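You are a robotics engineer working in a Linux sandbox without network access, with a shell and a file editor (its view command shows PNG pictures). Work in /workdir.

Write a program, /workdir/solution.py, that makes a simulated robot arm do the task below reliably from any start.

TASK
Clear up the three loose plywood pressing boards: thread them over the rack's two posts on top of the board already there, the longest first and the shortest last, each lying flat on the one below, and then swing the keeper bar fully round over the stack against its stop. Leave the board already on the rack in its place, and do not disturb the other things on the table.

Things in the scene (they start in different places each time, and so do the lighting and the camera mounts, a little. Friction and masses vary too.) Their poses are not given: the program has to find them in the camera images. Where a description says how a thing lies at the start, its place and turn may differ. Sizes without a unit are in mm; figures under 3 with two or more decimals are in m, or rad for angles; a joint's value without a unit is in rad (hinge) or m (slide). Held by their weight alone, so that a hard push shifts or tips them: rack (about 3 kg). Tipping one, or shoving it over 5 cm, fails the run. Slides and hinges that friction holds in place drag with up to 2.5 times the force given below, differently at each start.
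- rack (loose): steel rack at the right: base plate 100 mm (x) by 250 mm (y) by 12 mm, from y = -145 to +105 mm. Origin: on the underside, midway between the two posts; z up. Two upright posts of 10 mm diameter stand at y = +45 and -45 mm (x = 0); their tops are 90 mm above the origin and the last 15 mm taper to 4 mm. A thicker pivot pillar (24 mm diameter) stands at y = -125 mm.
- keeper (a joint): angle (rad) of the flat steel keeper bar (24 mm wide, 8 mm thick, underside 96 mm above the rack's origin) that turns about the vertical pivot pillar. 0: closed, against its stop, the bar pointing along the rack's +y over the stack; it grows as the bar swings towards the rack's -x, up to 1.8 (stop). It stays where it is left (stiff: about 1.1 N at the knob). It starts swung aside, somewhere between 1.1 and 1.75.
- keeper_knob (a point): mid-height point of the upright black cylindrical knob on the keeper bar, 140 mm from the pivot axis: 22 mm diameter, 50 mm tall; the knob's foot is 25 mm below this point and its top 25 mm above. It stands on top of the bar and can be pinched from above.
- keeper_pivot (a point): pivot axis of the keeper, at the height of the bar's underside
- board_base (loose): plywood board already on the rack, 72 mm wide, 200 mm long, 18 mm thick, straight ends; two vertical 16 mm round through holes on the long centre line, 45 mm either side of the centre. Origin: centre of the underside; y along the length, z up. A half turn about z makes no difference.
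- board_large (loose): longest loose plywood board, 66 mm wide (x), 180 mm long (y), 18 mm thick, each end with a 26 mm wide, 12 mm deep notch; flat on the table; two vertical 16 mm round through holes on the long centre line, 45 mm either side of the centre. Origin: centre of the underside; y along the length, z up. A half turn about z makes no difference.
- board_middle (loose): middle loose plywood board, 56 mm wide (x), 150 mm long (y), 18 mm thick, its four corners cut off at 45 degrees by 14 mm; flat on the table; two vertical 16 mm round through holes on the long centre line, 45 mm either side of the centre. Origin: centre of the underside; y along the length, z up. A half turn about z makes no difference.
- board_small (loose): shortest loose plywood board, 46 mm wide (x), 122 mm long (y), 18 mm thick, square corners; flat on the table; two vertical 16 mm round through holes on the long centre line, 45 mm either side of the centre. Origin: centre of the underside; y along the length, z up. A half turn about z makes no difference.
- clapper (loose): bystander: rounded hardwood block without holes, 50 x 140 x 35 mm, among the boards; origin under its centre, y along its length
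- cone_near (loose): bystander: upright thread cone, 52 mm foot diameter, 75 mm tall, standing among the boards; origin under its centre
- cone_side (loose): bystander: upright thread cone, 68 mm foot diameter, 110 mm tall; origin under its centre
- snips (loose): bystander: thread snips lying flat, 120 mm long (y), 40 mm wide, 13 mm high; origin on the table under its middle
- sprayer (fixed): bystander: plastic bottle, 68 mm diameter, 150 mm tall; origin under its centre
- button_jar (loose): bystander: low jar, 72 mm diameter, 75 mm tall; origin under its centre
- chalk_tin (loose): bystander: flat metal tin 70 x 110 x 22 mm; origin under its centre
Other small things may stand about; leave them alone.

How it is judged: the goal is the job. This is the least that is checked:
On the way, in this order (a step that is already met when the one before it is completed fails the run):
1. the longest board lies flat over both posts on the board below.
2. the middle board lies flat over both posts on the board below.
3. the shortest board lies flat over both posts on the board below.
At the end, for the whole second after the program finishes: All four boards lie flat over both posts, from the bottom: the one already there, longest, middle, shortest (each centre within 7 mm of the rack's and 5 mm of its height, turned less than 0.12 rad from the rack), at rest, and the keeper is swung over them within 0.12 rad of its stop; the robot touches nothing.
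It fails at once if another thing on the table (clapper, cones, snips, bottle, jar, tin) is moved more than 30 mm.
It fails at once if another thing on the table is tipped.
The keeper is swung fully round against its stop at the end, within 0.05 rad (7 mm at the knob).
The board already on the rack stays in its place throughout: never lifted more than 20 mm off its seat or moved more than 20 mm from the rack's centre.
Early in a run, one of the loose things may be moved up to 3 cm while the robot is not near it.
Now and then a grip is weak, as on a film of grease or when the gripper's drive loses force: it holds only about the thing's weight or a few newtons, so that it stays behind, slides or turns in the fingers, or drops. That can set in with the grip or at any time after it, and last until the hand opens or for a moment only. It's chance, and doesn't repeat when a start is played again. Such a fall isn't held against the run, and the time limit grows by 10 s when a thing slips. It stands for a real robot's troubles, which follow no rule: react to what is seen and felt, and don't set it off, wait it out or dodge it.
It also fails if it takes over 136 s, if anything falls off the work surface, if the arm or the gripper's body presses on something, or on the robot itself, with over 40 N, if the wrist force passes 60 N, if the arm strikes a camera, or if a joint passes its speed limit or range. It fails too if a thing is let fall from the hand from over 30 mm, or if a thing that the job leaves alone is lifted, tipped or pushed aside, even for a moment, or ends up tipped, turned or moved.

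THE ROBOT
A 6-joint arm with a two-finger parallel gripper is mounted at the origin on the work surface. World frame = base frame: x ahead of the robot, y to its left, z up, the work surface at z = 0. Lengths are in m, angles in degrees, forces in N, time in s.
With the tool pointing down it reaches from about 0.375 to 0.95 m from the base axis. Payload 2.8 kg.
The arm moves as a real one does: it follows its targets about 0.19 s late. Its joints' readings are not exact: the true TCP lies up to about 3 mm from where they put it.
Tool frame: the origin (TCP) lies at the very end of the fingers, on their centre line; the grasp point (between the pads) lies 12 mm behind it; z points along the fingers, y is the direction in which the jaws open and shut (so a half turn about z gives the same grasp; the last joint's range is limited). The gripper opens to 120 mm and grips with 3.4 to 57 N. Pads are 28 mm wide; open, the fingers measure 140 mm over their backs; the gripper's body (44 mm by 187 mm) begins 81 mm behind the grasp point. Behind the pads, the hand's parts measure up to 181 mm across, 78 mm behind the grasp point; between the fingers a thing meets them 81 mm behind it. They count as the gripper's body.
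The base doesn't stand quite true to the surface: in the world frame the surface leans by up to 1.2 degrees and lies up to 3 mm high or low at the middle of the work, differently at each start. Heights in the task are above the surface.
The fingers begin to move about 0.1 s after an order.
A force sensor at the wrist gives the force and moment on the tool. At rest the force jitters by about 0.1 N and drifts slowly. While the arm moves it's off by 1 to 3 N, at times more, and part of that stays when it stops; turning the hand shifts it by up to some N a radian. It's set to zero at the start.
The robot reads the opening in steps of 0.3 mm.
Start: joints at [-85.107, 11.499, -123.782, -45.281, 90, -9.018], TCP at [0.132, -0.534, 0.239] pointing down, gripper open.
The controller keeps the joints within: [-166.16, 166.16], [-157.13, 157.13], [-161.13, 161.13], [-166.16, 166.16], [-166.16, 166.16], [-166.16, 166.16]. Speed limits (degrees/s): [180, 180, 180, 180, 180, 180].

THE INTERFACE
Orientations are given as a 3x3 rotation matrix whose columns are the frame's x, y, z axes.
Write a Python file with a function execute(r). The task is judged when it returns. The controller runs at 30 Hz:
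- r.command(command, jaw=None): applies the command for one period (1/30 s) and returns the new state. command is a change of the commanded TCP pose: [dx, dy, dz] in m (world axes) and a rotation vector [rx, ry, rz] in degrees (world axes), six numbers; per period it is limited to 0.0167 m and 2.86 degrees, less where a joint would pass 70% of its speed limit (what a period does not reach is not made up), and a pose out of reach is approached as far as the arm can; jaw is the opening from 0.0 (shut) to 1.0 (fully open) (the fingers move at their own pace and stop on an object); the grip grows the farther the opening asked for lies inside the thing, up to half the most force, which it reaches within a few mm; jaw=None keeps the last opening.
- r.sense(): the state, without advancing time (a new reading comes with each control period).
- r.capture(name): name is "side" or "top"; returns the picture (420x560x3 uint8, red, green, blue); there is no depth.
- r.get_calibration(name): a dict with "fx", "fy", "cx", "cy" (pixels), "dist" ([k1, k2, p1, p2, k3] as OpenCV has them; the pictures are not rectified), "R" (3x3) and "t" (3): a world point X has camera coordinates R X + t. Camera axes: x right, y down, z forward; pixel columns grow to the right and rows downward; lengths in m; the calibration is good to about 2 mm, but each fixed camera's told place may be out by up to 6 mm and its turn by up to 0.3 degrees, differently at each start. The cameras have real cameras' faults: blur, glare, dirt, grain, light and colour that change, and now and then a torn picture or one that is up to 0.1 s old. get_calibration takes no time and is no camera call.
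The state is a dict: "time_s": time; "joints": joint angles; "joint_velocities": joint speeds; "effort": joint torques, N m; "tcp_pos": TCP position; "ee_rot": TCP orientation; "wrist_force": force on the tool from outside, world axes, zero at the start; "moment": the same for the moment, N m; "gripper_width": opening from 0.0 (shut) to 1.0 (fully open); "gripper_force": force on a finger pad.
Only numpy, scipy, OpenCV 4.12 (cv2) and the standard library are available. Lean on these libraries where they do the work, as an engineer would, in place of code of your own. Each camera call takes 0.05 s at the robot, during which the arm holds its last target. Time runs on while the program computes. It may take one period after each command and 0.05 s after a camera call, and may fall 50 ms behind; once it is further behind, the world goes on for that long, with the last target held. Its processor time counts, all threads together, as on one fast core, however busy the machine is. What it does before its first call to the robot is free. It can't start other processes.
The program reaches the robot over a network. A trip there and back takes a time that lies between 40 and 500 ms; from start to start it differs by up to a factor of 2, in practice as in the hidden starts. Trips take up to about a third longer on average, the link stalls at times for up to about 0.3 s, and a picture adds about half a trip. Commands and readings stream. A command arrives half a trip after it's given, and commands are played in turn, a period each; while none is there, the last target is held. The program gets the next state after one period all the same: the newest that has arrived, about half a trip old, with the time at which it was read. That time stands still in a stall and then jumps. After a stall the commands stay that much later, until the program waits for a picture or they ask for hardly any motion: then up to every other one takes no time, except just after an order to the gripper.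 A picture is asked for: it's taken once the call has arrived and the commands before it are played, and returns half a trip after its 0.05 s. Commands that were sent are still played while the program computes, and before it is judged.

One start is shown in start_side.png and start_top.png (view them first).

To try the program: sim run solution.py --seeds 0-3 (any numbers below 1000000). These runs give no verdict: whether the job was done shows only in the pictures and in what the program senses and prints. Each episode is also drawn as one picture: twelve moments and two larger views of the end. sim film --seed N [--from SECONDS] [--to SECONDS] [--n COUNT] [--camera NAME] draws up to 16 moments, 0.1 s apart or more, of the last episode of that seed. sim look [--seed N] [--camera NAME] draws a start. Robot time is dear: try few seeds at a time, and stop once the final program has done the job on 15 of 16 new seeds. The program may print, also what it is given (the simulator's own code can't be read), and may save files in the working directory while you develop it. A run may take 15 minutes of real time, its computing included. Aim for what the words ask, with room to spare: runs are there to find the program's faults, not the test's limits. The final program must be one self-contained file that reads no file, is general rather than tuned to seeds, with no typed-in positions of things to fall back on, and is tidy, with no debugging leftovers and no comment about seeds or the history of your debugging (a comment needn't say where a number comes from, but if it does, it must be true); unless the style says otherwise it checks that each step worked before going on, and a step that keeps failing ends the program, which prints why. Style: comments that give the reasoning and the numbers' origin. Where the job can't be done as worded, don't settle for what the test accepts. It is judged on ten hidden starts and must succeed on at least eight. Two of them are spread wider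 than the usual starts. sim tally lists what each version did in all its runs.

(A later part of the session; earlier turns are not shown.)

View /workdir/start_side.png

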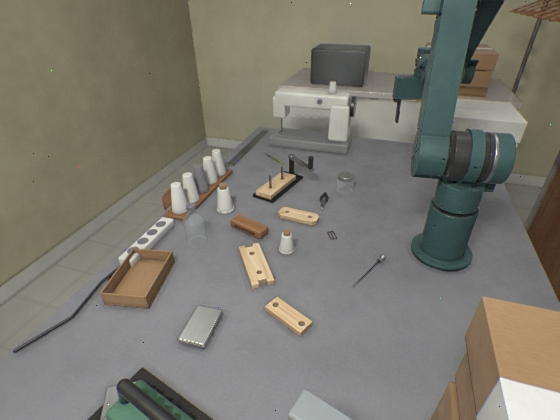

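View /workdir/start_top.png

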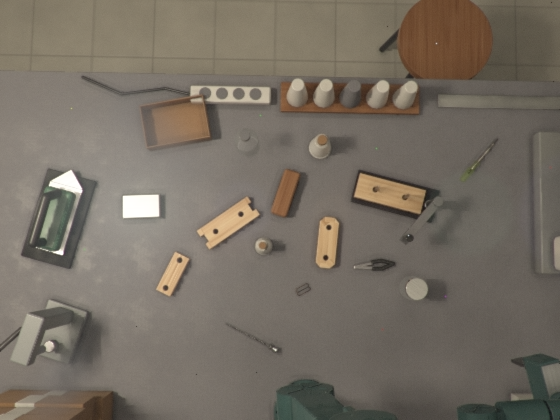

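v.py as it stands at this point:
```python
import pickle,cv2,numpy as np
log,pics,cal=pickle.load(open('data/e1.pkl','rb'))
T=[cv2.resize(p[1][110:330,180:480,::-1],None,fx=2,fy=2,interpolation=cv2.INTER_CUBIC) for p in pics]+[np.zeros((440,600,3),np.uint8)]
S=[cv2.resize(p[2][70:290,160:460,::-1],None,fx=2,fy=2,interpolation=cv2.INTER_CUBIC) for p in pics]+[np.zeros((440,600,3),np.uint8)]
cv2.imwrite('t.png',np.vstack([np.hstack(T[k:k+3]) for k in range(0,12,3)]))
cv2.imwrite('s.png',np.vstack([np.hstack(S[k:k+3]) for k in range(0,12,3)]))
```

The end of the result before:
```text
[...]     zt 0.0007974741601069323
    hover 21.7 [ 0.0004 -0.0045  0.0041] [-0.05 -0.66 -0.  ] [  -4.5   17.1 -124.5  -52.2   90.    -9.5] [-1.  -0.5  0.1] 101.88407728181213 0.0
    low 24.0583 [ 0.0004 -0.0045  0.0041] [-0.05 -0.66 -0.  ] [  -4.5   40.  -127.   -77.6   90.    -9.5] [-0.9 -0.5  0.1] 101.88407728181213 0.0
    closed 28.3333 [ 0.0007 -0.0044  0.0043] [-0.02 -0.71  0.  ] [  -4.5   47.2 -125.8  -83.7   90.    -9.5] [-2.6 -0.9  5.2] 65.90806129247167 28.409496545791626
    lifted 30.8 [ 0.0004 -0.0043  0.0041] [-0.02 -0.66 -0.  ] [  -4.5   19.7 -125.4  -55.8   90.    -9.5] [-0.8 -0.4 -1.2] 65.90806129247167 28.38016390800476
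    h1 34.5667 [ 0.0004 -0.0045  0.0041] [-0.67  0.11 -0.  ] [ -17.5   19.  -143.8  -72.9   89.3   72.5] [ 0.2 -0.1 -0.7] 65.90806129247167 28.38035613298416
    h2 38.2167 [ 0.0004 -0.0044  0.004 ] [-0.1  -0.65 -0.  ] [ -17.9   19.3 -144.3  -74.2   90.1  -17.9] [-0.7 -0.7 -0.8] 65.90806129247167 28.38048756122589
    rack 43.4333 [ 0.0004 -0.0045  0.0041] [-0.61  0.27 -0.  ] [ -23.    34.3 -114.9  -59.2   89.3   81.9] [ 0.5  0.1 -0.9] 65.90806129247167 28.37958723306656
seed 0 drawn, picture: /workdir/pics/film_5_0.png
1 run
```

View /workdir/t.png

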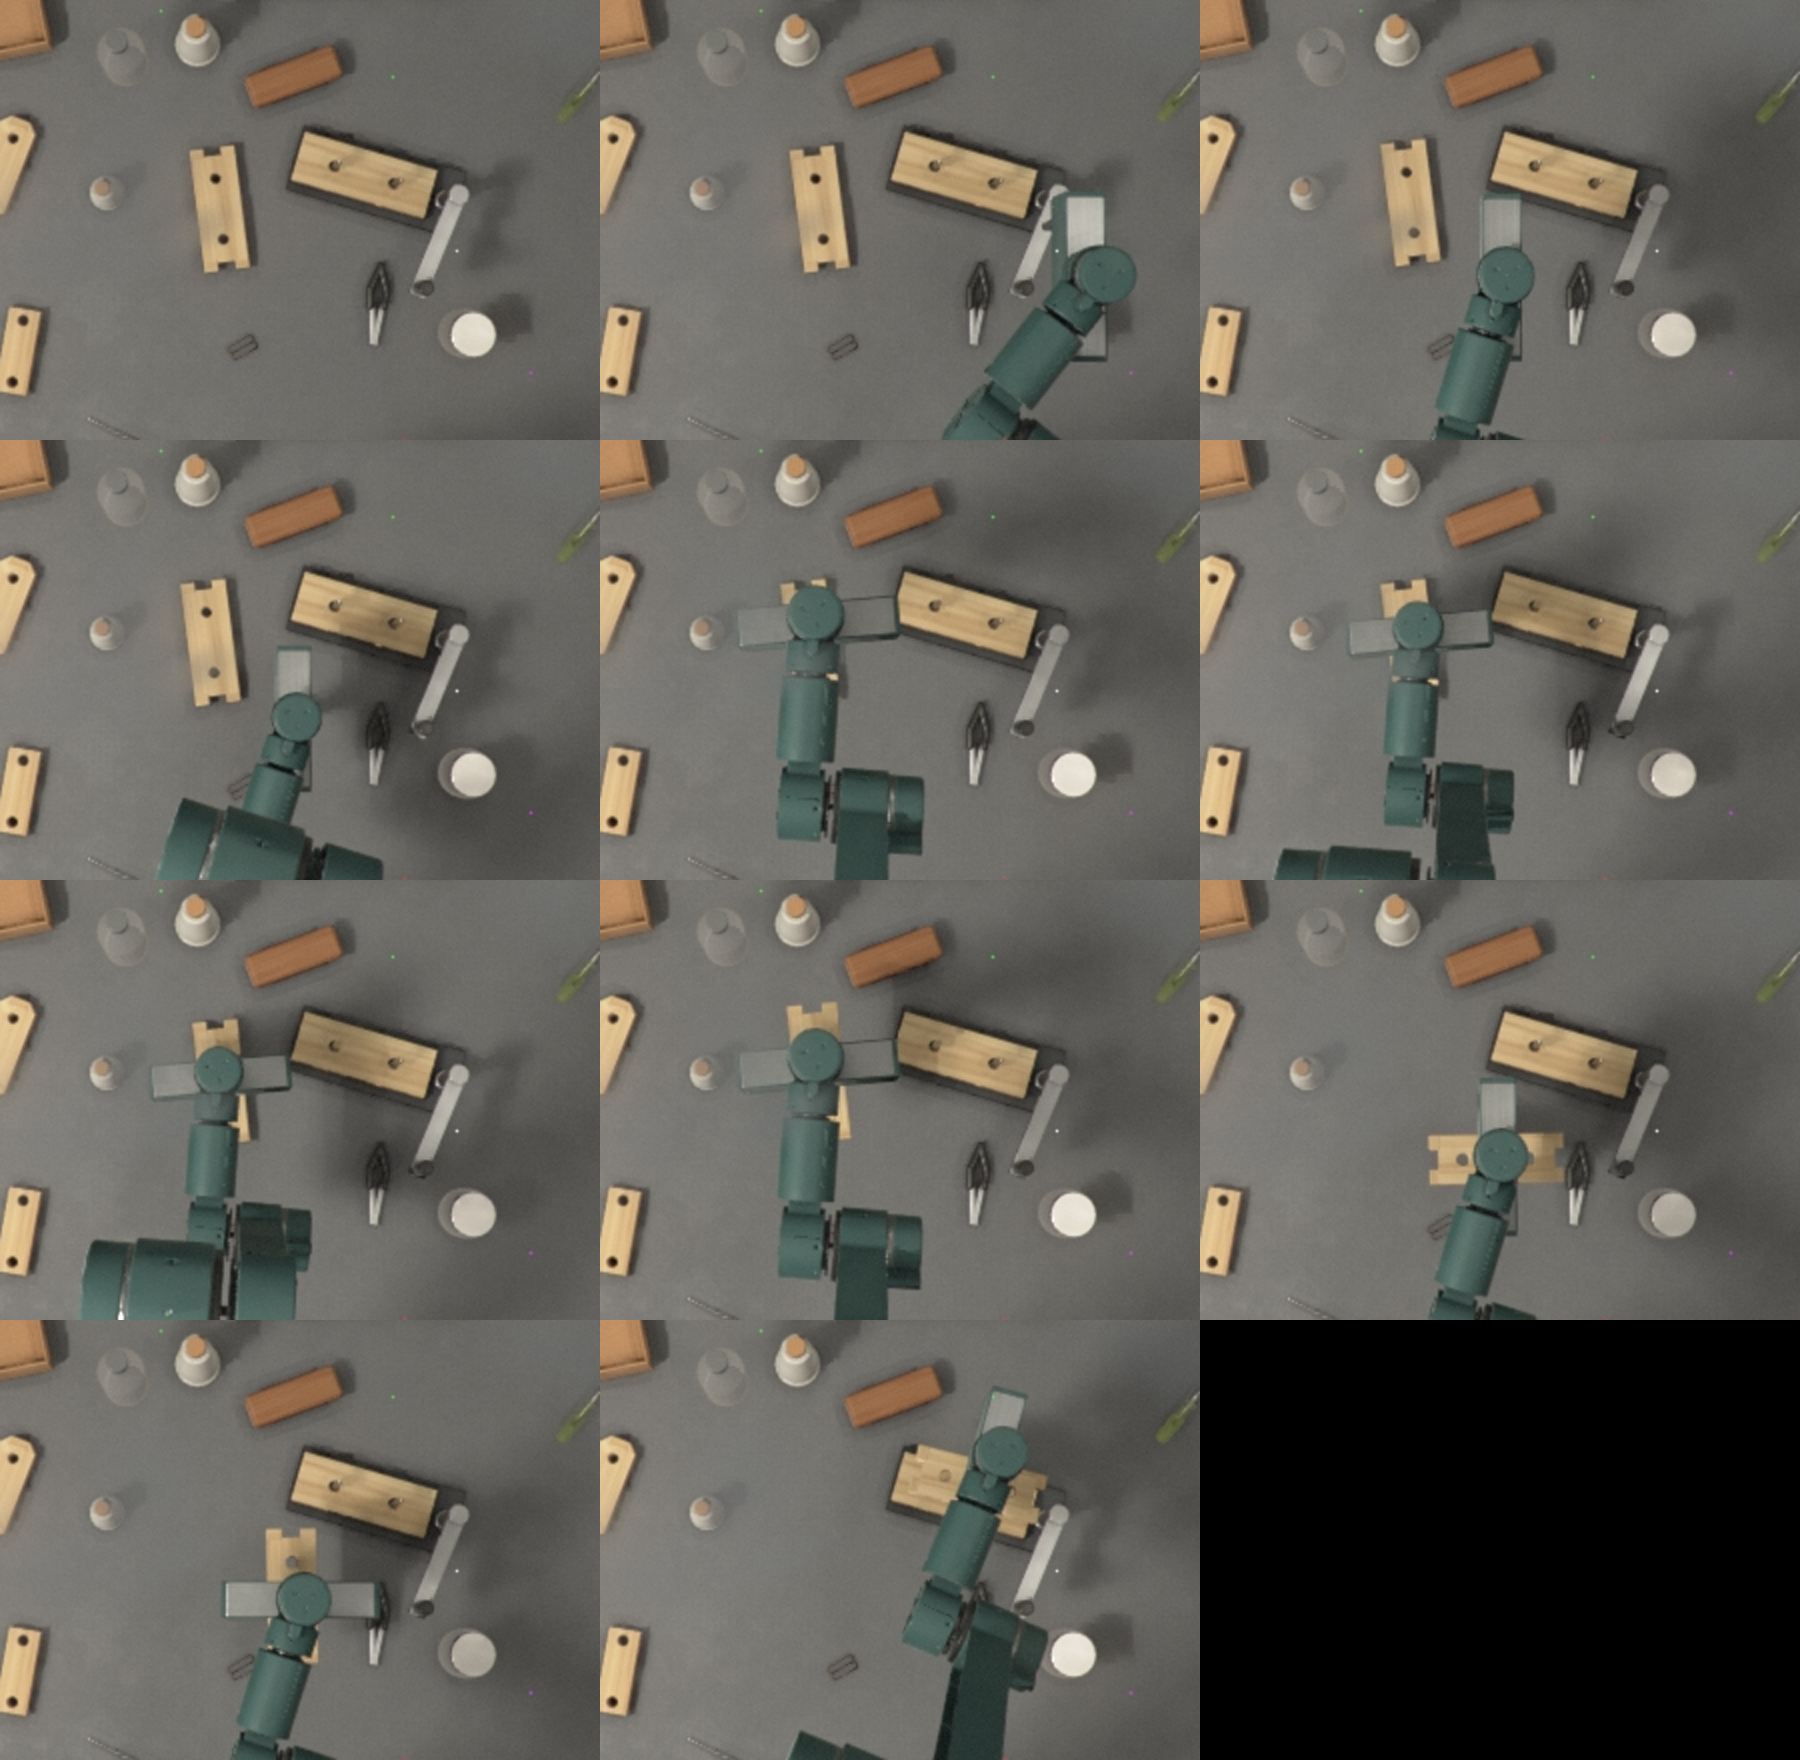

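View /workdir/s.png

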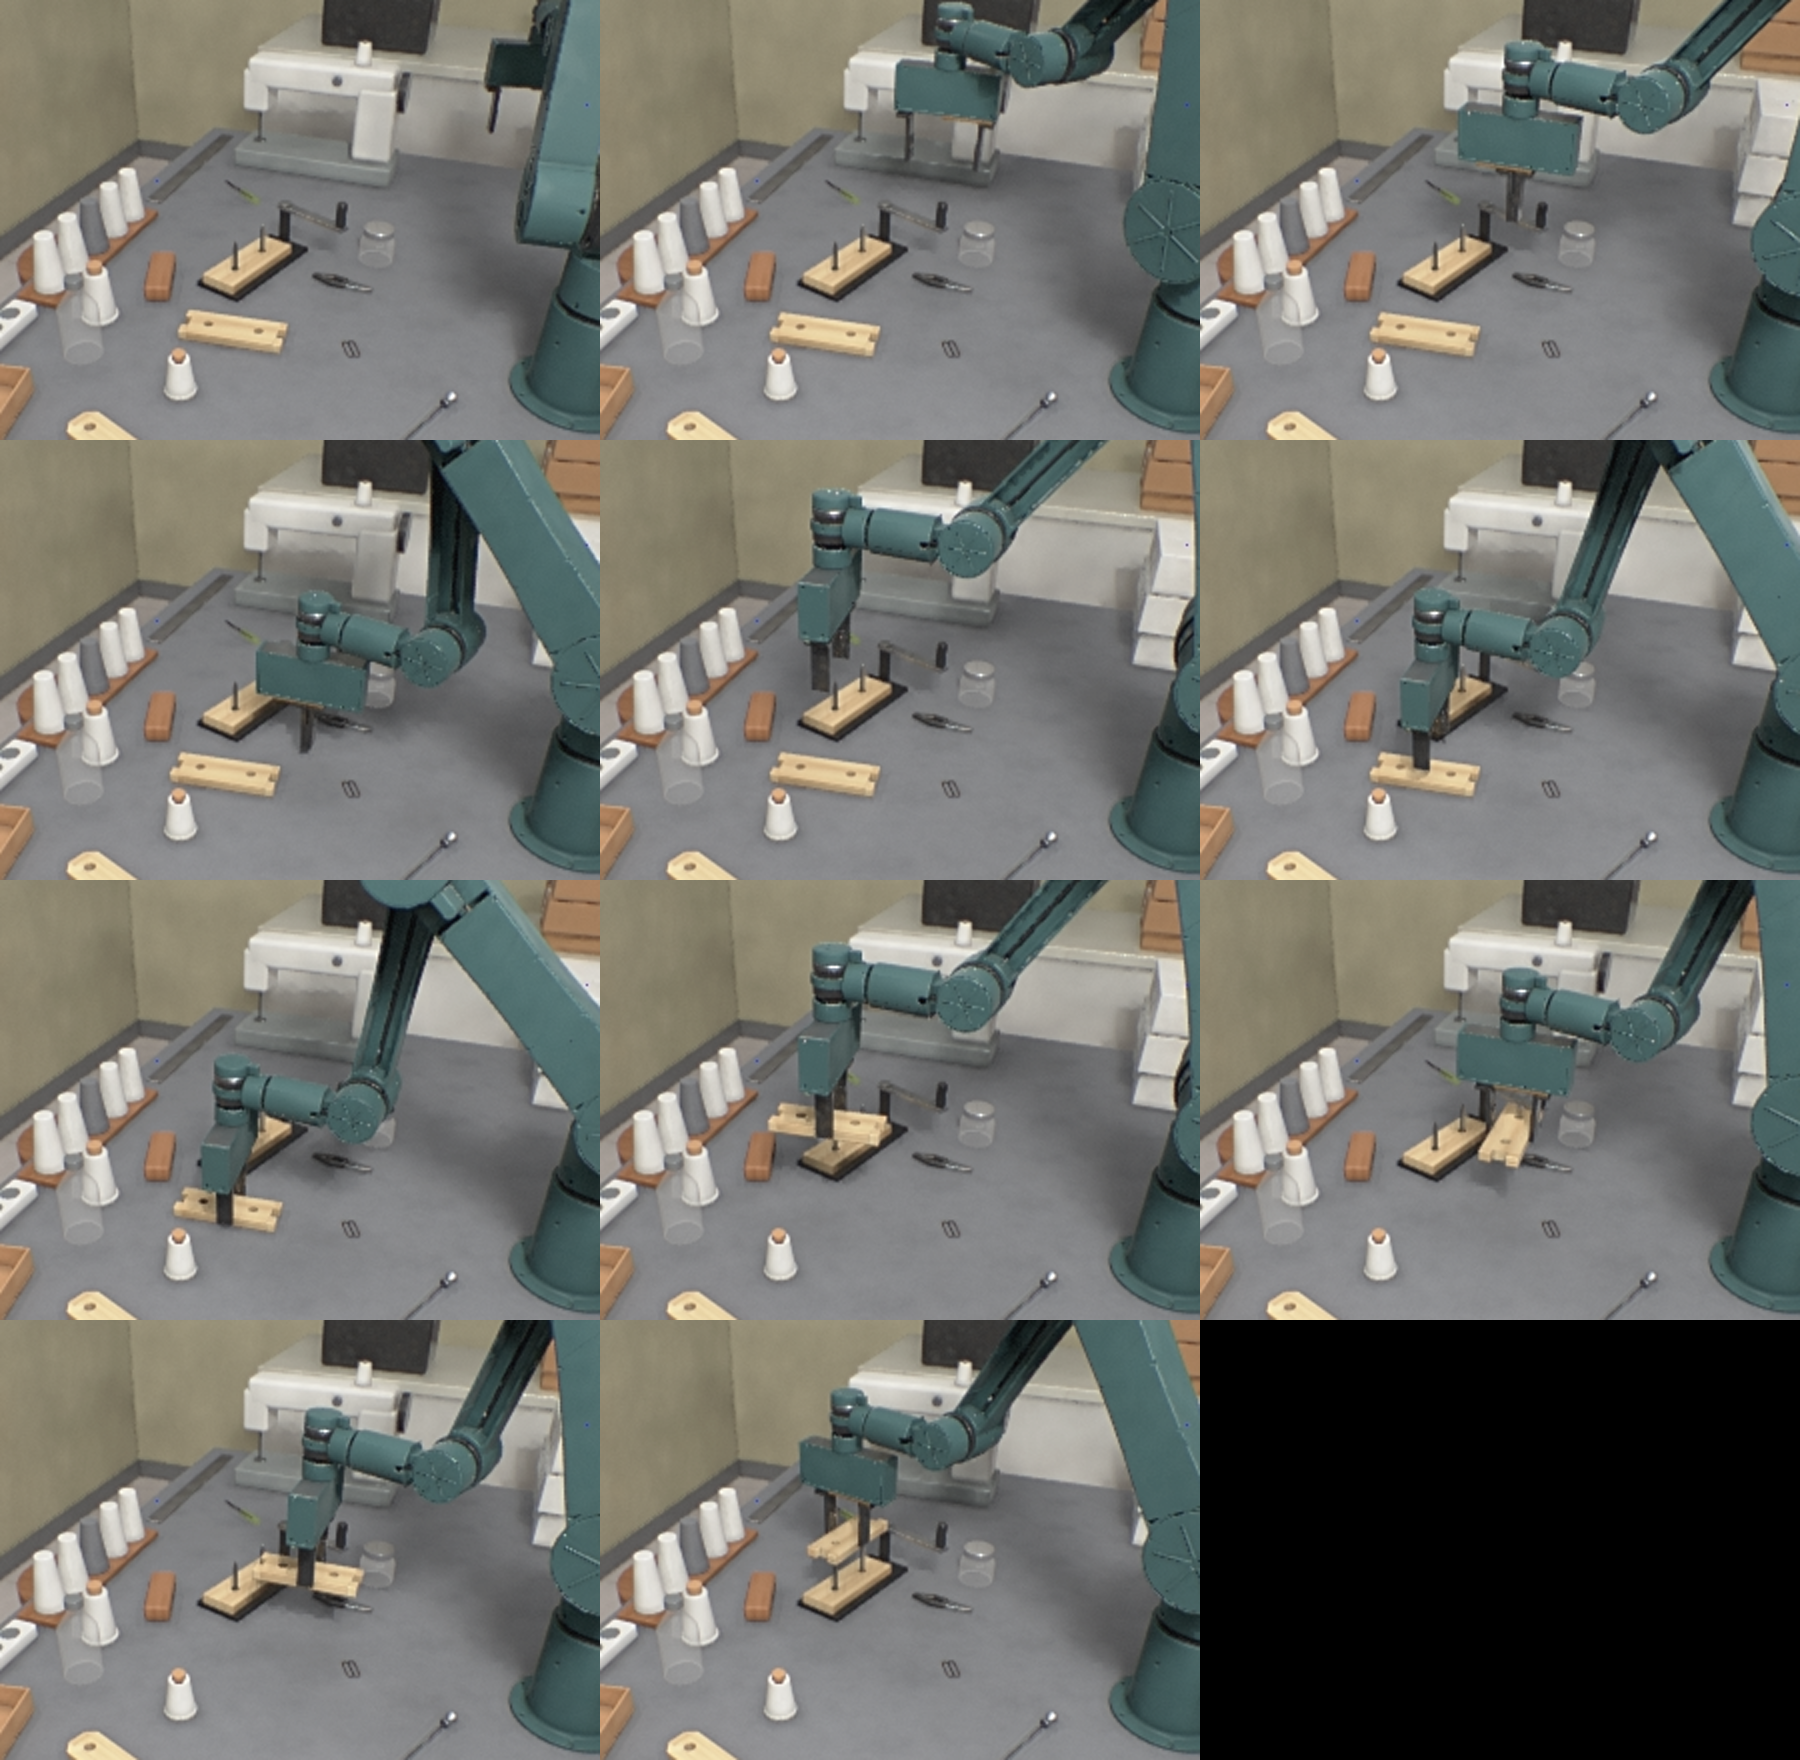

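```bash
cd /workdir; cat > v.py <<'E'
import pickle,cv2,numpy as np
np.set_printoptions(suppress=True,linewidth=200)
log,pics,cal=pickle.load(open('data/e1.pkl','rb'))
off=np.array([.0004,-.0045,.0041])
def show(L):
  for t,P,R,s in L: print(t,s['time_s'],((P+off)*1e3).round(1),(s['tcp_pos']*1e3).round(2),s['wrist_force'].round(1),s['moment'].round(2),round(s['gripper_width']*120,1),round(s['gripper_force'],1))
T=[l for l in log if l[0]=='touch']; show(T[120:205:2])
show([l for l in log if l[0]=='close'][:40:2])
show([l for l in log if l[0]=='lift'][:240:4])
show([l for l in log if l[0]=='open'][:34:2])
show(log[13:90:3])
E
python3 v.py
```

View /workdir/pics/film_5_0.png

```text
touch 15.0167 [450.4 -54.5   4.9] [450.39 -54.45   8.16] [-0.2 -0.4 -0.1] [ 0.02 -0.02  0.01] 0.6 0.0
touch 15.0667 [450.4 -54.5   4.5] [450.4  -54.45   7.86] [0.  0.1 0.3] [ 0.02 -0.01  0.  ] 0.6 0.0
touch 15.15 [450.4 -54.5   4.1] [450.39 -54.46   7.35] [-0.3  0.1  0.1] [ 0.01 -0.01 -0.  ] 0.6 0.0
touch 15.2083 [450.4 -54.5   3.7] [450.39 -54.45   7.01] [-0.  -0.2  0.2] [ 0.01 -0.01 -0.01] 0.6 0.0
touch 15.2833 [450.4 -54.5   3.3] [450.38 -54.45   6.55] [0.2 0.1 0.2] [ 0.01 -0.01  0.01] 0.6 0.0
touch 15.325 [450.4 -54.5   2.9] [450.4  -54.46   6.31] [-0.1 -0.1 -0. ] [ 0.01 -0.   -0.  ] 0.6 0.0
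touch 15.3917 [450.4 -54.5   2.5] [450.38 -54.45   5.9 ] [ 0.2 -0.4  0.3] [ 0.01 -0.01 -0.  ] 0.6 0.0
touch 15.475 [450.4 -54.5   2.1] [450.37 -54.45   5.4 ] [ 0.2 -0.2  0.1] [ 0.01 -0.01 -0.  ] 0.6 0.0
touch 15.55 [450.4 -54.5   1.7] [450.35 -54.44   4.94] [ 0.1 -0.5 -0. ] [ 0.01 -0.02  0.  ] 0.6 0.0
touch 15.6083 [450.4 -54.5   1.3] [450.4  -54.45   4.61] [ 0.3 -0.3  0.1] [ 0.01 -0.01  0.01] 0.6 0.0
touch 15.675 [450.4 -54.5   0.9] [450.39 -54.46   4.2 ] [ 0.7 -0.2  0.2] [ 0.01 -0.01 -0.  ] 0.6 0.0
touch 15.7417 [450.4 -54.5   0.5] [450.37 -54.44   3.78] [ 0.7 -0.1  0.3] [ 0.02 -0.01  0.  ] 0.6 0.0
touch 15.8 [450.4 -54.5   0.1] [450.37 -54.44   3.44] [0.3 0.1 0.1] [ 0.02 -0.02  0.01] 0.6 0.0
touch 15.8583 [450.4 -54.5  -0.3] [450.38 -54.47   3.11] [ 0.3  0.  -0. ] [ 0.02 -0.01 -0.  ] 0.6 0.0
touch 15.9417 [450.4 -54.5  -0.7] [450.41 -54.48   2.62] [0.2 0.2 0.1] [ 0.01 -0.01  0.  ] 0.6 0.0
touch 16.0167 [450.4 -54.5  -1.1] [450.4  -54.45   2.16] [-0.  -0.1  0.2] [ 0.02 -0.01  0.  ] 0.6 0.0
touch 16.075 [450.4 -54.5  -1.5] [450.4  -54.46   1.81] [ 0.3 -0.1  0.4] [ 0.02 -0.01  0.01] 0.6 0.0
touch 16.1417 [450.4 -54.5  -1.9] [450.39 -54.45   1.41] [0.3 0.1 0.4] [ 0.02 -0.01 -0.  ] 0.6 0.2
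touch 16.2167 [450.4 -54.5  -2.3] [450.43 -54.48   1.25] [-2.   0.4  5.1] [0.16 0.47 0.02] 0.6 2.4
touch 16.25 [450.4 -54.5  -2.3] [450.47 -54.46   1.2 ] [-2.9  0.6  7.1] [0.22 0.68 0.01] 0.6 3.5
touch 16.35 [450.4 -54.5  -2.3] [450.49 -54.49   1.1 ] [-5.9  1.4 13.5] [0.41 1.31 0.02] 0.6 6.6
touch 16.4 [450.4 -54.5  -2.3] [450.47 -54.48   1.03] [-7.7  1.6 16.5] [0.49 1.62 0.02] 0.6 8.1
touch 16.475 [450.4 -54.5  -2.3] [450.52 -54.52   1.01] [-9.6  2.6 21. ] [0.63 2.08 0.02] 0.6 10.4
touch 16.5417 [450.4 -54.5  -2.3] [450.55 -54.48   0.96] [-11.5   2.9  25.1] [ 0.74  2.49 -0.01] 0.6 12.4
touch 16.575 [450.4 -54.5  -2.3] [450.52 -54.51   0.93] [-12.5   3.2  27.1] [ 0.8   2.69 -0.01] 0.6 13.5
touch 16.675 [450.4 -54.5  -2.3] [450.57 -54.51   0.87] [-15.2   4.2  33.3] [ 0.97  3.29 -0.02] 0.6 16.5
touch 16.75 [450.4 -54.5  -2.3] [450.57 -54.51   0.84] [-16.7   4.6  35.9] [ 1.05  3.58 -0.03] 0.6 17.8
touch 16.8 [450.4 -54.5  -2.3] [450.61 -54.5    0.86] [-16.8   4.6  36.9] [ 1.07  3.68 -0.04] 0.6 18.2
touch 16.8583 [450.4 -54.5  -2.3] [450.56 -54.52   0.8 ] [-17.2   4.6  37.3] [ 1.09  3.73 -0.03] 0.6 18.5
touch 16.9333 [450.4 -54.5  -0.3] [450.58 -54.51   0.82] [-17.3   4.7  37.6] [ 1.1   3.77 -0.04] 0.6 18.6
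touch 17.0167 [450.4 -54.5   5.6] [450.58 -54.52   0.82] [-17.4   4.8  37.6] [ 1.1   3.78 -0.03] 0.6 18.7
touch 17.075 [450.4 -54.5  15.1] [450.56 -54.51   0.82] [-17.6   4.9  37.5] [ 1.11  3.79 -0.03] 0.6 18.7
touch 17.15 [450.4 -54.5  27.9] [450.58 -54.51   0.82] [-17.7   4.5  37.6] [ 1.11  3.79 -0.03] 0.6 18.7
touch 17.2167 [450.4 -54.5  43.6] [450.56 -54.51   0.8 ] [-17.4   4.7  37.6] [ 1.11  3.79 -0.03] 0.6 18.7
touch 17.2833 [450.4 -54.5  61.4] [450.56 -54.5    0.8 ] [-17.5   4.9  37.7] [ 1.1   3.8  -0.04] 0.6 18.7
touch 17.3417 [450.4 -54.5  80.8] [450.57 -54.51   0.82] [-17.4   4.8  37.7] [ 1.11  3.79 -0.03] 0.6 18.7
touch 17.4167 [450.4 -54.5 100.9] [450.55 -54.49   0.8 ] [-17.5   4.7  37.4] [ 1.1   3.79 -0.04] 0.6 18.7
touch 17.4833 [450.4 -54.5 121. ] [450.49 -54.5    0.98] [-7.4  2.4 11.5] [ 0.51  1.64 -0.  ] 0.6 6.1
touch 17.5333 [450.4 -54.5 140.4] [451.37 -54.89   2.78] [ 1.3  0.7 -3.6] [ 0.   -0.07 -0.  ] 0.6 0.0
touch 17.6167 [450.4 -54.5 158.2] [453.48 -55.35  13.28] [ 1.7  1.7 -0.9] [ 0.02 -0.07  0.01] 0.6 0.0
touch 17.6833 [450.4 -54.5 173.9] [453.41 -55.51  24.91] [-1.7  1.1 -0.6] [0.01 0.   0.  ] 0.6 0.0
touch 17.75 [450.4 -54.5 186.7] [453.66 -55.54  39.56] [-0.2 -0.4 -0.9] [ 0.02 -0.    0.  ] 0.6 0.0
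touch 17.8167 [450.4 -54.5 196.2] [454.12 -55.66  56.59] [ 0.8 -1.1 -0.3] [ 0.03 -0.01  0.01] 0.6 0.0
close 25.4417 [560.4  42.5  10.9] [559.58  42.64  25.72] [-1.  -0.4 -0.2] [-0.    0.03  0.01] 101.9 0.0
close 25.5333 [560.4  42.5  10.9] [559.86  42.57  21.69] [-0.6 -1.  -0.1] [-0.01  0.03  0.01] 101.9 0.0
close 25.5833 [560.4  42.5  10.9] [559.98  42.59  19.65] [ 0.2 -0.9 -0.6] [-0.01  0.02  0.01] 101.9 0.0
close 25.65 [560.4  42.5  10.9] [560.09  42.57  17.22] [-0.9 -0.5 -0. ] [-0.    0.03  0.01] 101.9 0.0
close 25.7333 [560.4  42.5  10.9] [560.18  42.6   14.7 ] [-1.8 -0.1  0.7] [-0.    0.03  0.01] 101.9 0.0
close 25.7833 [560.4  42.5  10.9] [560.19  42.61  13.44] [-0.8  0.   0.1] [-0.01  0.03  0.01] 101.9 0.0
close 25.8667 [560.4  42.5  10.9] [560.21  42.58  12.  ] [-0.7 -0.6  0.1] [-0.01  0.03  0.01] 101.9 0.0
close 25.9333 [560.4  42.5  10.9] [560.27  42.59  11.4 ] [-0.8 -0.7  0.2] [0.   0.03 0.  ] 99.9 0.0
close 25.9833 [560.4  42.5  10.9] [560.37  42.88  11.21] [-1.   0.3  0.7] [0.1  0.03 0.02] 90.4 0.1
close 26.0583 [560.4  42.5  10.9] [560.48  42.73  11.13] [-1.  -0.3  0.7] [0.06 0.02 0.  ] 71.1 0.1
close 26.1333 [560.4  42.5  10.9] [560.53  42.65  11.11] [-1.2 -0.8  0.9] [-0.01  0.07  0.  ] 65.9 28.4
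close 26.1583 [560.4  42.5  10.9] [560.54  42.61  11.13] [-1.2 -1.   0.9] [-0.02  0.12 -0.  ] 65.9 28.4
close 26.2667 [560.4  42.5  10.9] [560.53  42.63  11.1 ] [-1.5 -0.9  1.9] [-0.01  0.17  0.  ] 65.9 28.4
close 26.3167 [560.4  42.5  10.9] [560.52  42.65  11.1 ] [-1.7 -0.9  2.1] [0.   0.21 0.  ] 65.9 28.4
close 26.3917 [560.4  42.5  10.9] [560.55  42.62  11.09] [-1.6 -0.8  2.7] [-0.    0.22  0.02] 65.9 28.4
close 26.4417 [560.4  42.5  10.9] [560.55  42.63  11.09] [-1.8 -0.8  2.9] [0.02 0.25 0.02] 65.9 28.4
close 26.525 [560.4  42.5  10.9] [560.55  42.62  11.09] [-2.2 -0.7  3.4] [0.02 0.3  0.02] 65.9 28.4
close 26.5917 [560.4  42.5  10.9] [560.57  42.63  11.1 ] [-2.3 -1.   3.6] [0.01 0.29 0.02] 65.9 28.4
close 26.6667 [560.4  42.5  10.9] [560.59  42.63  11.1 ] [-2.2 -0.9  3.8] [0.02 0.31 0.02] 65.9 28.4
close 26.7333 [560.4  42.5  10.9] [560.59  42.63  11.11] [-2.4 -0.9  4.2] [0.03 0.35 0.03] 65.9 28.4
lift 28.3583 [560.4  42.5  11.5] [560.65  42.62  11.1 ] [-2.6 -0.8  5.4] [0.04 0.41 0.03] 65.9 28.4
lift 28.4167 [560.4  42.5  25.1] [560.61  42.63  11.07] [-2.9 -0.7  5.5] [0.03 0.41 0.02] 65.9 28.4
lift 28.4167 [560.4  42.5  54.2] [560.61  42.63  11.07] [-2.9 -0.7  5.5] [0.03 0.41 0.02] 65.9 28.4
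lift 28.7417 [560.4  42.5  92.5] [560.63  42.62  11.09] [-2.8 -1.   5.3] [0.04 0.4  0.02] 65.9 28.4
lift 28.8833 [560.4  42.5 131.8] [560.61  42.65  11.07] [-2.6 -1.   5.4] [0.04 0.41 0.02] 65.9 28.4
lift 29.0333 [560.4  42.5 163.8] [560.65  42.62  11.13] [-0.4 -0.7  1.6] [ 0.   -0.06  0.01] 65.9 28.4
lift 29.1667 [560.4  42.5 181.8] [561.93  42.56  21.89] [ 1.9 -1.8 -1.2] [ 0.   -0.01  0.01] 65.9 28.4
lift 29.2917 [560.4  42.5 184.1] [562.8   42.49  46.36] [-2.5 -1.1 -0.8] [-0.    0.07  0.01] 65.9 28.4
lift 29.4333 [560.4  42.5 184.1] [563.88  42.42  84.47] [-1.1 -1.   1.1] [0.   0.04 0.  ] 65.9 28.4
lift 29.5333 [560.4  42.5 184.1] [563.46  42.42 113.21] [-0.8  2.5 -2.9] [-0.01  0.01  0.01] 65.9 28.4
lift 30.8417 [560.3  42.4 184.1] [560.37  42.65 184.04] [-0.7 -0.4 -1. ] [-0.    0.05  0.  ] 65.9 28.4
lift 30.975 [558.8  41.1 183.4] [560.38  42.67 184.06] [-1.  -0.6 -0.9] [-0.01  0.03  0.01] 65.9 28.4
lift 31.1083 [555.3  38.  181.8] [560.39  42.65 184.07] [-0.7 -0.5 -1. ] [-0.01  0.04  0.01] 65.9 28.4
lift 31.2167 [549.9  33.2 179.3] [560.38  42.67 184.05] [-0.7 -0.5 -0.8] [-0.    0.03  0.01] 65.9 28.4
lift 31.3583 [542.9  27.  176.1] [560.4   42.65 184.15] [-0.9 -0.4 -1. ] [0.   0.04 0.02] 65.9 28.4
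lift 31.5083 [534.4  19.6 172.3] [560.45  42.44 184.81] [-0.6 -0.2  0.3] [ 0.   -0.04  0.01] 65.9 28.4
lift 31.6417 [524.9  11.2 168. ] [555.7  40.4 182.2] [-1.1  0.7 -0.7] [0.02 0.04 0.  ] 65.9 28.4
lift 31.775 [514.7   2.2 163.3] [550.95  35.9  180.16] [ 0.2  0.5 -1. ] [0.01 0.02 0.01] 65.9 28.4
lift 31.8167 [504.1  -7.2 158.5] [549.07  34.2  179.31] [ 0.9  0.4 -0.7] [0.01 0.03 0.01] 65.9 28.4
lift 32.0083 [493.5 -16.5 153.7] [538.34  24.47 174.39] [-1.7  0.7 -0.2] [0.03 0.02 0.  ] 65.9 28.4
lift 32.175 [483.4 -25.4 149.1] [527.55  15.05 169.23] [-1.6 -0.   0.3] [-0.03  0.07 -0.  ] 65.9 28.4
lift 32.2833 [474.2 -33.6 144.9] [524.75  12.27 168.18] [ 0.3  0.3 -1.7] [ 0.05 -0.    0.02] 65.9 28.4
lift 32.4417 [466.  -40.7 141.2] [516.45   4.5  164.45] [-1.5  0.4  0.6] [0.02 0.01 0.01] 65.9 28.4
lift 32.55 [459.4 -46.6 138.2] [508.52  -2.62 160.74] [-1.   0.2 -0.3] [0.02 0.01 0.01] 65.9 28.4
lift 32.7 [454.5 -50.9 135.9] [497.11 -13.01 155.5 ] [ 0.7  0.5 -0. ] [0.03 0.02 0.  ] 65.9 28.4
lift 32.825 [451.4 -53.6 134.6] [487.83 -21.48 151.33] [ 1.1 -1.1 -0.5] [0.02 0.02 0.  ] 65.9 28.4
lift 32.9583 [450.4 -54.5 134.1] [478.86 -29.93 147.77] [ 0.7 -0.5 -1.8] [ 0.02  0.01 -0.01] 65.9 28.4
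lift 33.1 [450.4 -54.5 134.1] [470.7  -37.89 144.93] [ 0.1  1.3 -0.2] [ 0.03  0.01 -0.  ] 65.9 28.4
lift 33.2333 [450.4 -54.5 134.1] [464.45 -44.1  143.  ] [ 1.3  0.3 -1. ] [0.02 0.01 0.  ] 65.9 28.4
lift 33.3667 [450.4 -54.5 134.1] [459.84 -48.85 141.71] [-0.  -1.3 -0.1] [ 0.02 -0.   -0.  ] 65.9 28.4
lift 34.6667 [450.4 -54.5 134.1] [450.35 -54.54 134.05] [ 0.4  0.  -0.7] [ 0.02 -0.01  0.  ] 65.9 28.4
lift 34.8167 [450.4 -54.5 134.1] [450.35 -54.51 134.06] [ 0.1 -0.1 -0.8] [ 0.02 -0.03 -0.01] 65.9 28.4
lift 34.925 [450.4 -54.5 134.1] [450.36 -54.52 134.06] [ 0.5 -0.1 -0.8] [ 0.03 -0.01  0.  ] 65.9 28.4
lift 35.075 [450.4 -54.5 134.1] [450.38 -54.51 134.09] [ 0.2 -0.1 -0.7] [ 0.03 -0.02 -0.  ] 65.9 28.4
lift 35.1917 [450.4 -54.5 134.1] [450.31 -54.53 134.04] [ 0.3 -0.1 -0.7] [ 0.03 -0.01  0.  ] 65.9 28.4
lift 35.35 [450.4 -54.5 134.1] [450.33 -54.52 134.06] [ 0.4 -0.2  0.2] [ 0.03 -0.01 -0.01] 65.9 28.4
lift 35.4833 [450.4 -54.5 134.1] [450.32 -54.55 134.06] [-0.6 -0.8 -0.3] [ 0.03 -0.01 -0.01] 65.9 28.4
lift 35.6 [450.4 -54.5 134.1] [450.35 -54.52 134.08] [-0.1  0.1 -1. ] [ 0.03 -0.   -0.01] 65.9 28.4
lift 35.7333 [450.4 -54.5 134.1] [450.31 -54.53 134.08] [-0.3  0.6 -1. ] [ 0.03  0.   -0.  ] 65.9 28.4
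lift 35.8833 [450.4 -54.5 134.1] [450.21 -54.98 134.08] [-0.3 -0.2 -0.4] [ 0.02  0.01 -0.  ] 65.9 28.4
lift 35.9833 [450.4 -54.5 134.1] [450.13 -55.2  134.07] [ 0.2 -0.2 -0.4] [0.04 0.01 0.  ] 65.9 28.4
lift 36.1333 [450.4 -54.5 134.1] [450.06 -55.54 134.09] [-1.7 -0.4 -0.7] [ 0.03  0.02 -0.  ] 65.9 28.4
lift 36.2583 [450.4 -54.5 134.1] [450.04 -55.52 134.06] [-1.5  0.1 -2. ] [ 0.03  0.02 -0.  ] 65.9 28.4
lift 36.4 [450.4 -54.5 134.1] [450.05 -55.54 134.08] [-0.8  1.4 -2.1] [0.03 0.03 0.01] 65.9 28.4
lift 36.5417 [450.4 -54.5 134.1] [450.03 -55.54 134.07] [ 0.5 -0.8 -0.8] [0.01 0.02 0.01] 65.9 28.4
lift 36.675 [450.4 -54.5 134.1] [450.07 -55.54 134.09] [ 0.2 -0.6 -1.4] [0.01 0.03 0.01] 65.9 28.4
lift 36.8167 [450.4 -54.5 134.1] [450.06 -55.53 134.08] [-0.6 -0.9 -1.1] [0.   0.03 0.  ] 65.9 28.4
lift 36.9417 [450.4 -54.5 134.1] [450.05 -55.55 134.04] [-0.3 -0.2 -0.9] [0.01 0.03 0.02] 65.9 28.4
lift 38.25 [450.4 -54.5 134.1] [450.37 -54.46 133.99] [-0.8 -0.5 -0.9] [-0.01  0.04  0.01] 65.9 28.4
lift 38.4 [451.  -54.5 134.7] [450.37 -54.46 134.  ] [-0.8 -0.7 -0.7] [-0.01  0.04  0.01] 65.9 28.4
lift 38.525 [452.4 -54.5 136.1] [450.39 -54.45 134.02] [-0.6 -0.5 -0.8] [-0.    0.04  0.  ] 65.9 28.4
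lift 38.6583 [454.4 -54.5 138.1] [450.35 -54.44 133.99] [-0.8 -0.4 -0.7] [-0.01  0.04  0.01] 65.9 28.4
lift 38.8083 [457.1 -54.5 140.8] [450.36 -54.42 133.99] [-0.7 -0.4 -0.9] [-0.01  0.03  0.01] 65.9 28.4
lift 38.9333 [460.4 -54.5 144.1] [450.37 -54.44 134.01] [-0.5 -0.3 -0.9] [0.   0.04 0.01] 65.9 28.4
lift 39.075 [464.2 -54.5 147.9] [448.96 -53.98 132.78] [-1.3  0.9 -1.6] [0.01 0.07 0.01] 65.9 28.4
lift 39.1917 [468.3 -54.5 152. ] [450.4  -54.46 134.1 ] [-1.9  0.4 -1.8] [-0.01  0.02  0.02] 65.9 28.4
lift 39.3333 [472.6 -54.5 156.3] [453.12 -55.33 136.77] [-1.4  0.9 -0.2] [0.01 0.04 0.01] 65.9 28.4
lift 39.475 [477.1 -54.5 160.8] [456.42 -55.46 139.95] [-2.7  0.7 -0.2] [-0.    0.04  0.01] 65.9 28.4
lift 39.6083 [481.4 -54.5 165.1] [460.05 -55.44 143.46] [ 0.1  0.8 -0.9] [0.   0.02 0.01] 65.9 28.4
lift 39.7417 [485.6 -54.5 169.3] [464.06 -55.45 147.37] [-0.7 -1.1 -1.5] [0.02 0.02 0.01] 65.9 28.4
open 49.0333 [560.4  42.5  12.9] [559.61  42.66  32.15] [ 0.7 -1.7  0. ] [-0.01  0.04  0.  ] 65.9 28.4
open 49.1083 [560.4  42.5  12.9] [559.88  42.66  27.8 ] [ 0.1 -0.9 -1.1] [-0.    0.05  0.01] 65.9 28.4
open 49.1667 [560.4  42.5  12.9] [560.01  42.63  24.73] [-1.2 -0.1 -0.8] [-0.01  0.04  0.01] 65.9 28.4
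open 49.2083 [560.4  42.5  12.9] [560.11  42.64  22.79] [-1.   0.7 -0.6] [0.   0.04 0.01] 65.9 28.4
open 49.3083 [560.4  42.5  12.9] [560.23  42.6   18.76] [-0.3  0.1  0. ] [-0.01  0.04  0.01] 65.9 28.4
open 49.3583 [560.4  42.5  12.9] [560.28  42.6   17.17] [-0.9  0.  -0.6] [-0.    0.04  0.01] 65.9 28.4
open 49.4417 [560.4  42.5  12.9] [560.31  42.61  15.09] [-0.6 -0.9 -0.5] [-0.01  0.05  0.01] 65.9 28.4
open 49.5 [560.4  42.5  12.9] [560.32  42.62  14.12] [-0.8 -0.8 -0.8] [-0.    0.05  0.  ] 65.9 28.4
open 49.575 [560.4  42.5  12.9] [560.73  42.56  13.77] [-1.  -0.3  0.5] [-0.01  0.02  0.01] 75.4 0.0
open 49.6417 [560.4  42.5  12.9] [560.85  42.56  13.57] [-0.9 -0.3  0.1] [-0.01  0.04  0.02] 91.8 0.0
open 49.7 [560.4  42.5  12.9] [560.71  42.58  13.35] [-0.7 -0.7  0.4] [-0.01  0.04  0.01] 99.0 0.0
open 49.775 [560.4  42.5  12.9] [560.72  42.58  13.27] [-0.7 -0.4  0. ] [-0.01  0.02  0.  ] 101.3 0.0
open 49.8333 [560.4  42.5  12.9] [560.66  42.58  13.16] [-0.7 -0.5  0.2] [-0.    0.03  0.01] 101.9 0.0
open 49.9 [560.4  42.5  12.9] [560.64  42.6   13.13] [-0.8 -0.5  0.2] [-0.01  0.03  0.  ] 101.9 0.0
open 49.975 [560.4  42.5  12.9] [560.59  42.61  13.06] [-0.8 -0.7  0.2] [-0.01  0.04  0.01] 101.9 0.0
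open 50.0417 [560.4  42.5  13.4] [560.58  42.6   13.04] [-0.7 -0.5  0.2] [-0.01  0.03  0.01] 101.9 0.0
open 50.1 [560.4  42.5  17.6] [560.58  42.61  13.01] [-0.6 -0.4  0.2] [-0.01  0.03  0.  ] 101.9 0.0
free 1.45 [ 132.4 -533.8  238.5] [ 131.9  -529.46  234.51] [-0.  -0.1  0.2] [-0.01 -0.01  0.  ] 120.0 0.0
free 1.55 [ 135.1 -531.4  238.4] [ 131.89 -529.48  234.53] [ 0.1 -0.2  0.1] [-0.01 -0.   -0.01] 120.0 0.0
free 1.6333 [ 141.  -526.2  238.1] [ 131.88 -529.48  234.54] [-0.1 -0.2  0.3] [-0. -0. -0.] 120.0 0.0
free 1.7333 [ 149.9 -518.4  237.7] [ 131.9  -529.45  234.51] [-0.1 -0.1  0. ] [-0.01 -0.    0.01] 120.0 0.0
free 1.85 [ 161.8 -508.   237.2] [ 131.89 -529.47  234.52] [0.2 0.2 0. ] [-0.01 -0.01 -0.  ] 120.0 0.0
free 1.925 [ 176.2 -495.3  236.5] [ 131.89 -529.45  234.52] [ 0.4 -0.1 -0. ] [-0.01 -0.   -0.01] 120.0 0.0
free 2.0333 [ 193.  -480.6  235.8] [ 132.06 -529.65  235.67] [-0.   0.   0.2] [-0.02  0.05 -0.  ] 120.0 0.0
free 2.125 [ 211.8 -464.1  234.9] [ 135.58 -529.04  237.65] [-1.  -0.3  0.5] [-0.04  0.02  0.01] 120.0 0.0
free 2.2583 [ 232.2 -446.1  234. ] [ 145.62 -521.33  237.78] [0.3 0.3 1. ] [-0.01  0.03 -0.01] 120.0 0.0
free 2.3583 [ 253.8 -427.1  233. ] [ 156.56 -512.09  237.28] [-0.8  0.1 -0.2] [-0.02  0.03 -0.  ] 120.0 0.0
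free 2.4417 [ 276.2 -407.5  232. ] [ 167.48 -502.73  236.84] [-0.3  1.  -1.1] [-0.01  0.02  0.  ] 120.0 0.0
free 2.55 [ 298.9 -387.6  231. ] [ 184.15 -488.37  236.24] [-0.6 -0.2  0.2] [-0.01  0.01 -0.  ] 120.0 0.0
free 2.6417 [ 321.4 -367.8  230. ] [ 200.25 -474.45  235.61] [-0.3 -0.4 -0.3] [-0.01  0.01  0.01] 120.0 0.0
free 2.75 [ 343.4 -348.5  229. ] [ 221.28 -456.18  234.73] [ 1.1  1.6 -1.8] [ 0.    0.01 -0.  ] 120.0 0.0
free 2.85 [ 364.2 -330.2  228. ] [ 242.21 -438.01  233.9 ] [ 0.7 -1.6  1.4] [ 0.    0.01 -0.  ] 120.0 0.0
free 2.9583 [ 383.6 -313.2  227.1] [ 266.02 -417.29  232.92] [-0.6  0.1  1.3] [0.01 0.   0.  ] 120.0 0.0
free 3.05 [ 401.1 -297.8  226.3] [ 286.65 -399.26  232.04] [-0.6 -1.8  2.2] [ 0.01 -0.02  0.  ] 120.0 0.0
free 3.1583 [ 416.4 -284.4  225.6] [ 310.86 -377.95  230.98] [-0.8 -0.2 -0.9] [ 0.01 -0.01  0.  ] 120.0 0.0
free 3.25 [ 429.1 -273.2  225.1] [ 331.04 -360.12  230.76] [ 0.3 -0.6  0.6] [ 0.02  0.   -0.  ] 120.0 0.0
free 3.3333 [ 439.  -264.5  224.6] [ 348.77 -344.42  231.69] [ 0.9 -1.4 -0.6] [ 0.   -0.01 -0.01] 120.0 0.0
free 3.4583 [ 445.9 -258.4  224.3] [ 371.77 -319.46  228.61] [ 0.2  0.5 -0.1] [0.06 0.02 0.01] 120.0 0.0
free 3.5583 [ 449.7 -255.1  224.1] [ 389.67 -303.19  227.58] [ 1.4 -2.1 -0.6] [ 0.01 -0.03 -0.  ] 120.0 0.0
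free 3.6583 [ 450.4 -254.5  224.1] [ 405.84 -288.98  226.99] [-0.8 -0.4 -1. ] [ 0.03 -0.03  0.  ] 120.0 0.0
free 3.7333 [ 450.4 -254.5  224.1] [ 416.38 -279.5   226.47] [ 0.2 -0.2  0.4] [ 0.04 -0.03 -0.  ] 120.0 0.0
free 3.8583 [ 450.4 -254.5  224.1] [ 430.76 -266.74  225.84] [ 0.9  0.3 -0.1] [ 0.03 -0.02 -0.01] 120.0 0.0
free 3.9417 [ 450.4 -254.5  224.1] [ 437.98 -260.51  225.58] [-0.3  1.1 -1.1] [ 0.05 -0.01 -0.01] 120.0 0.0
```

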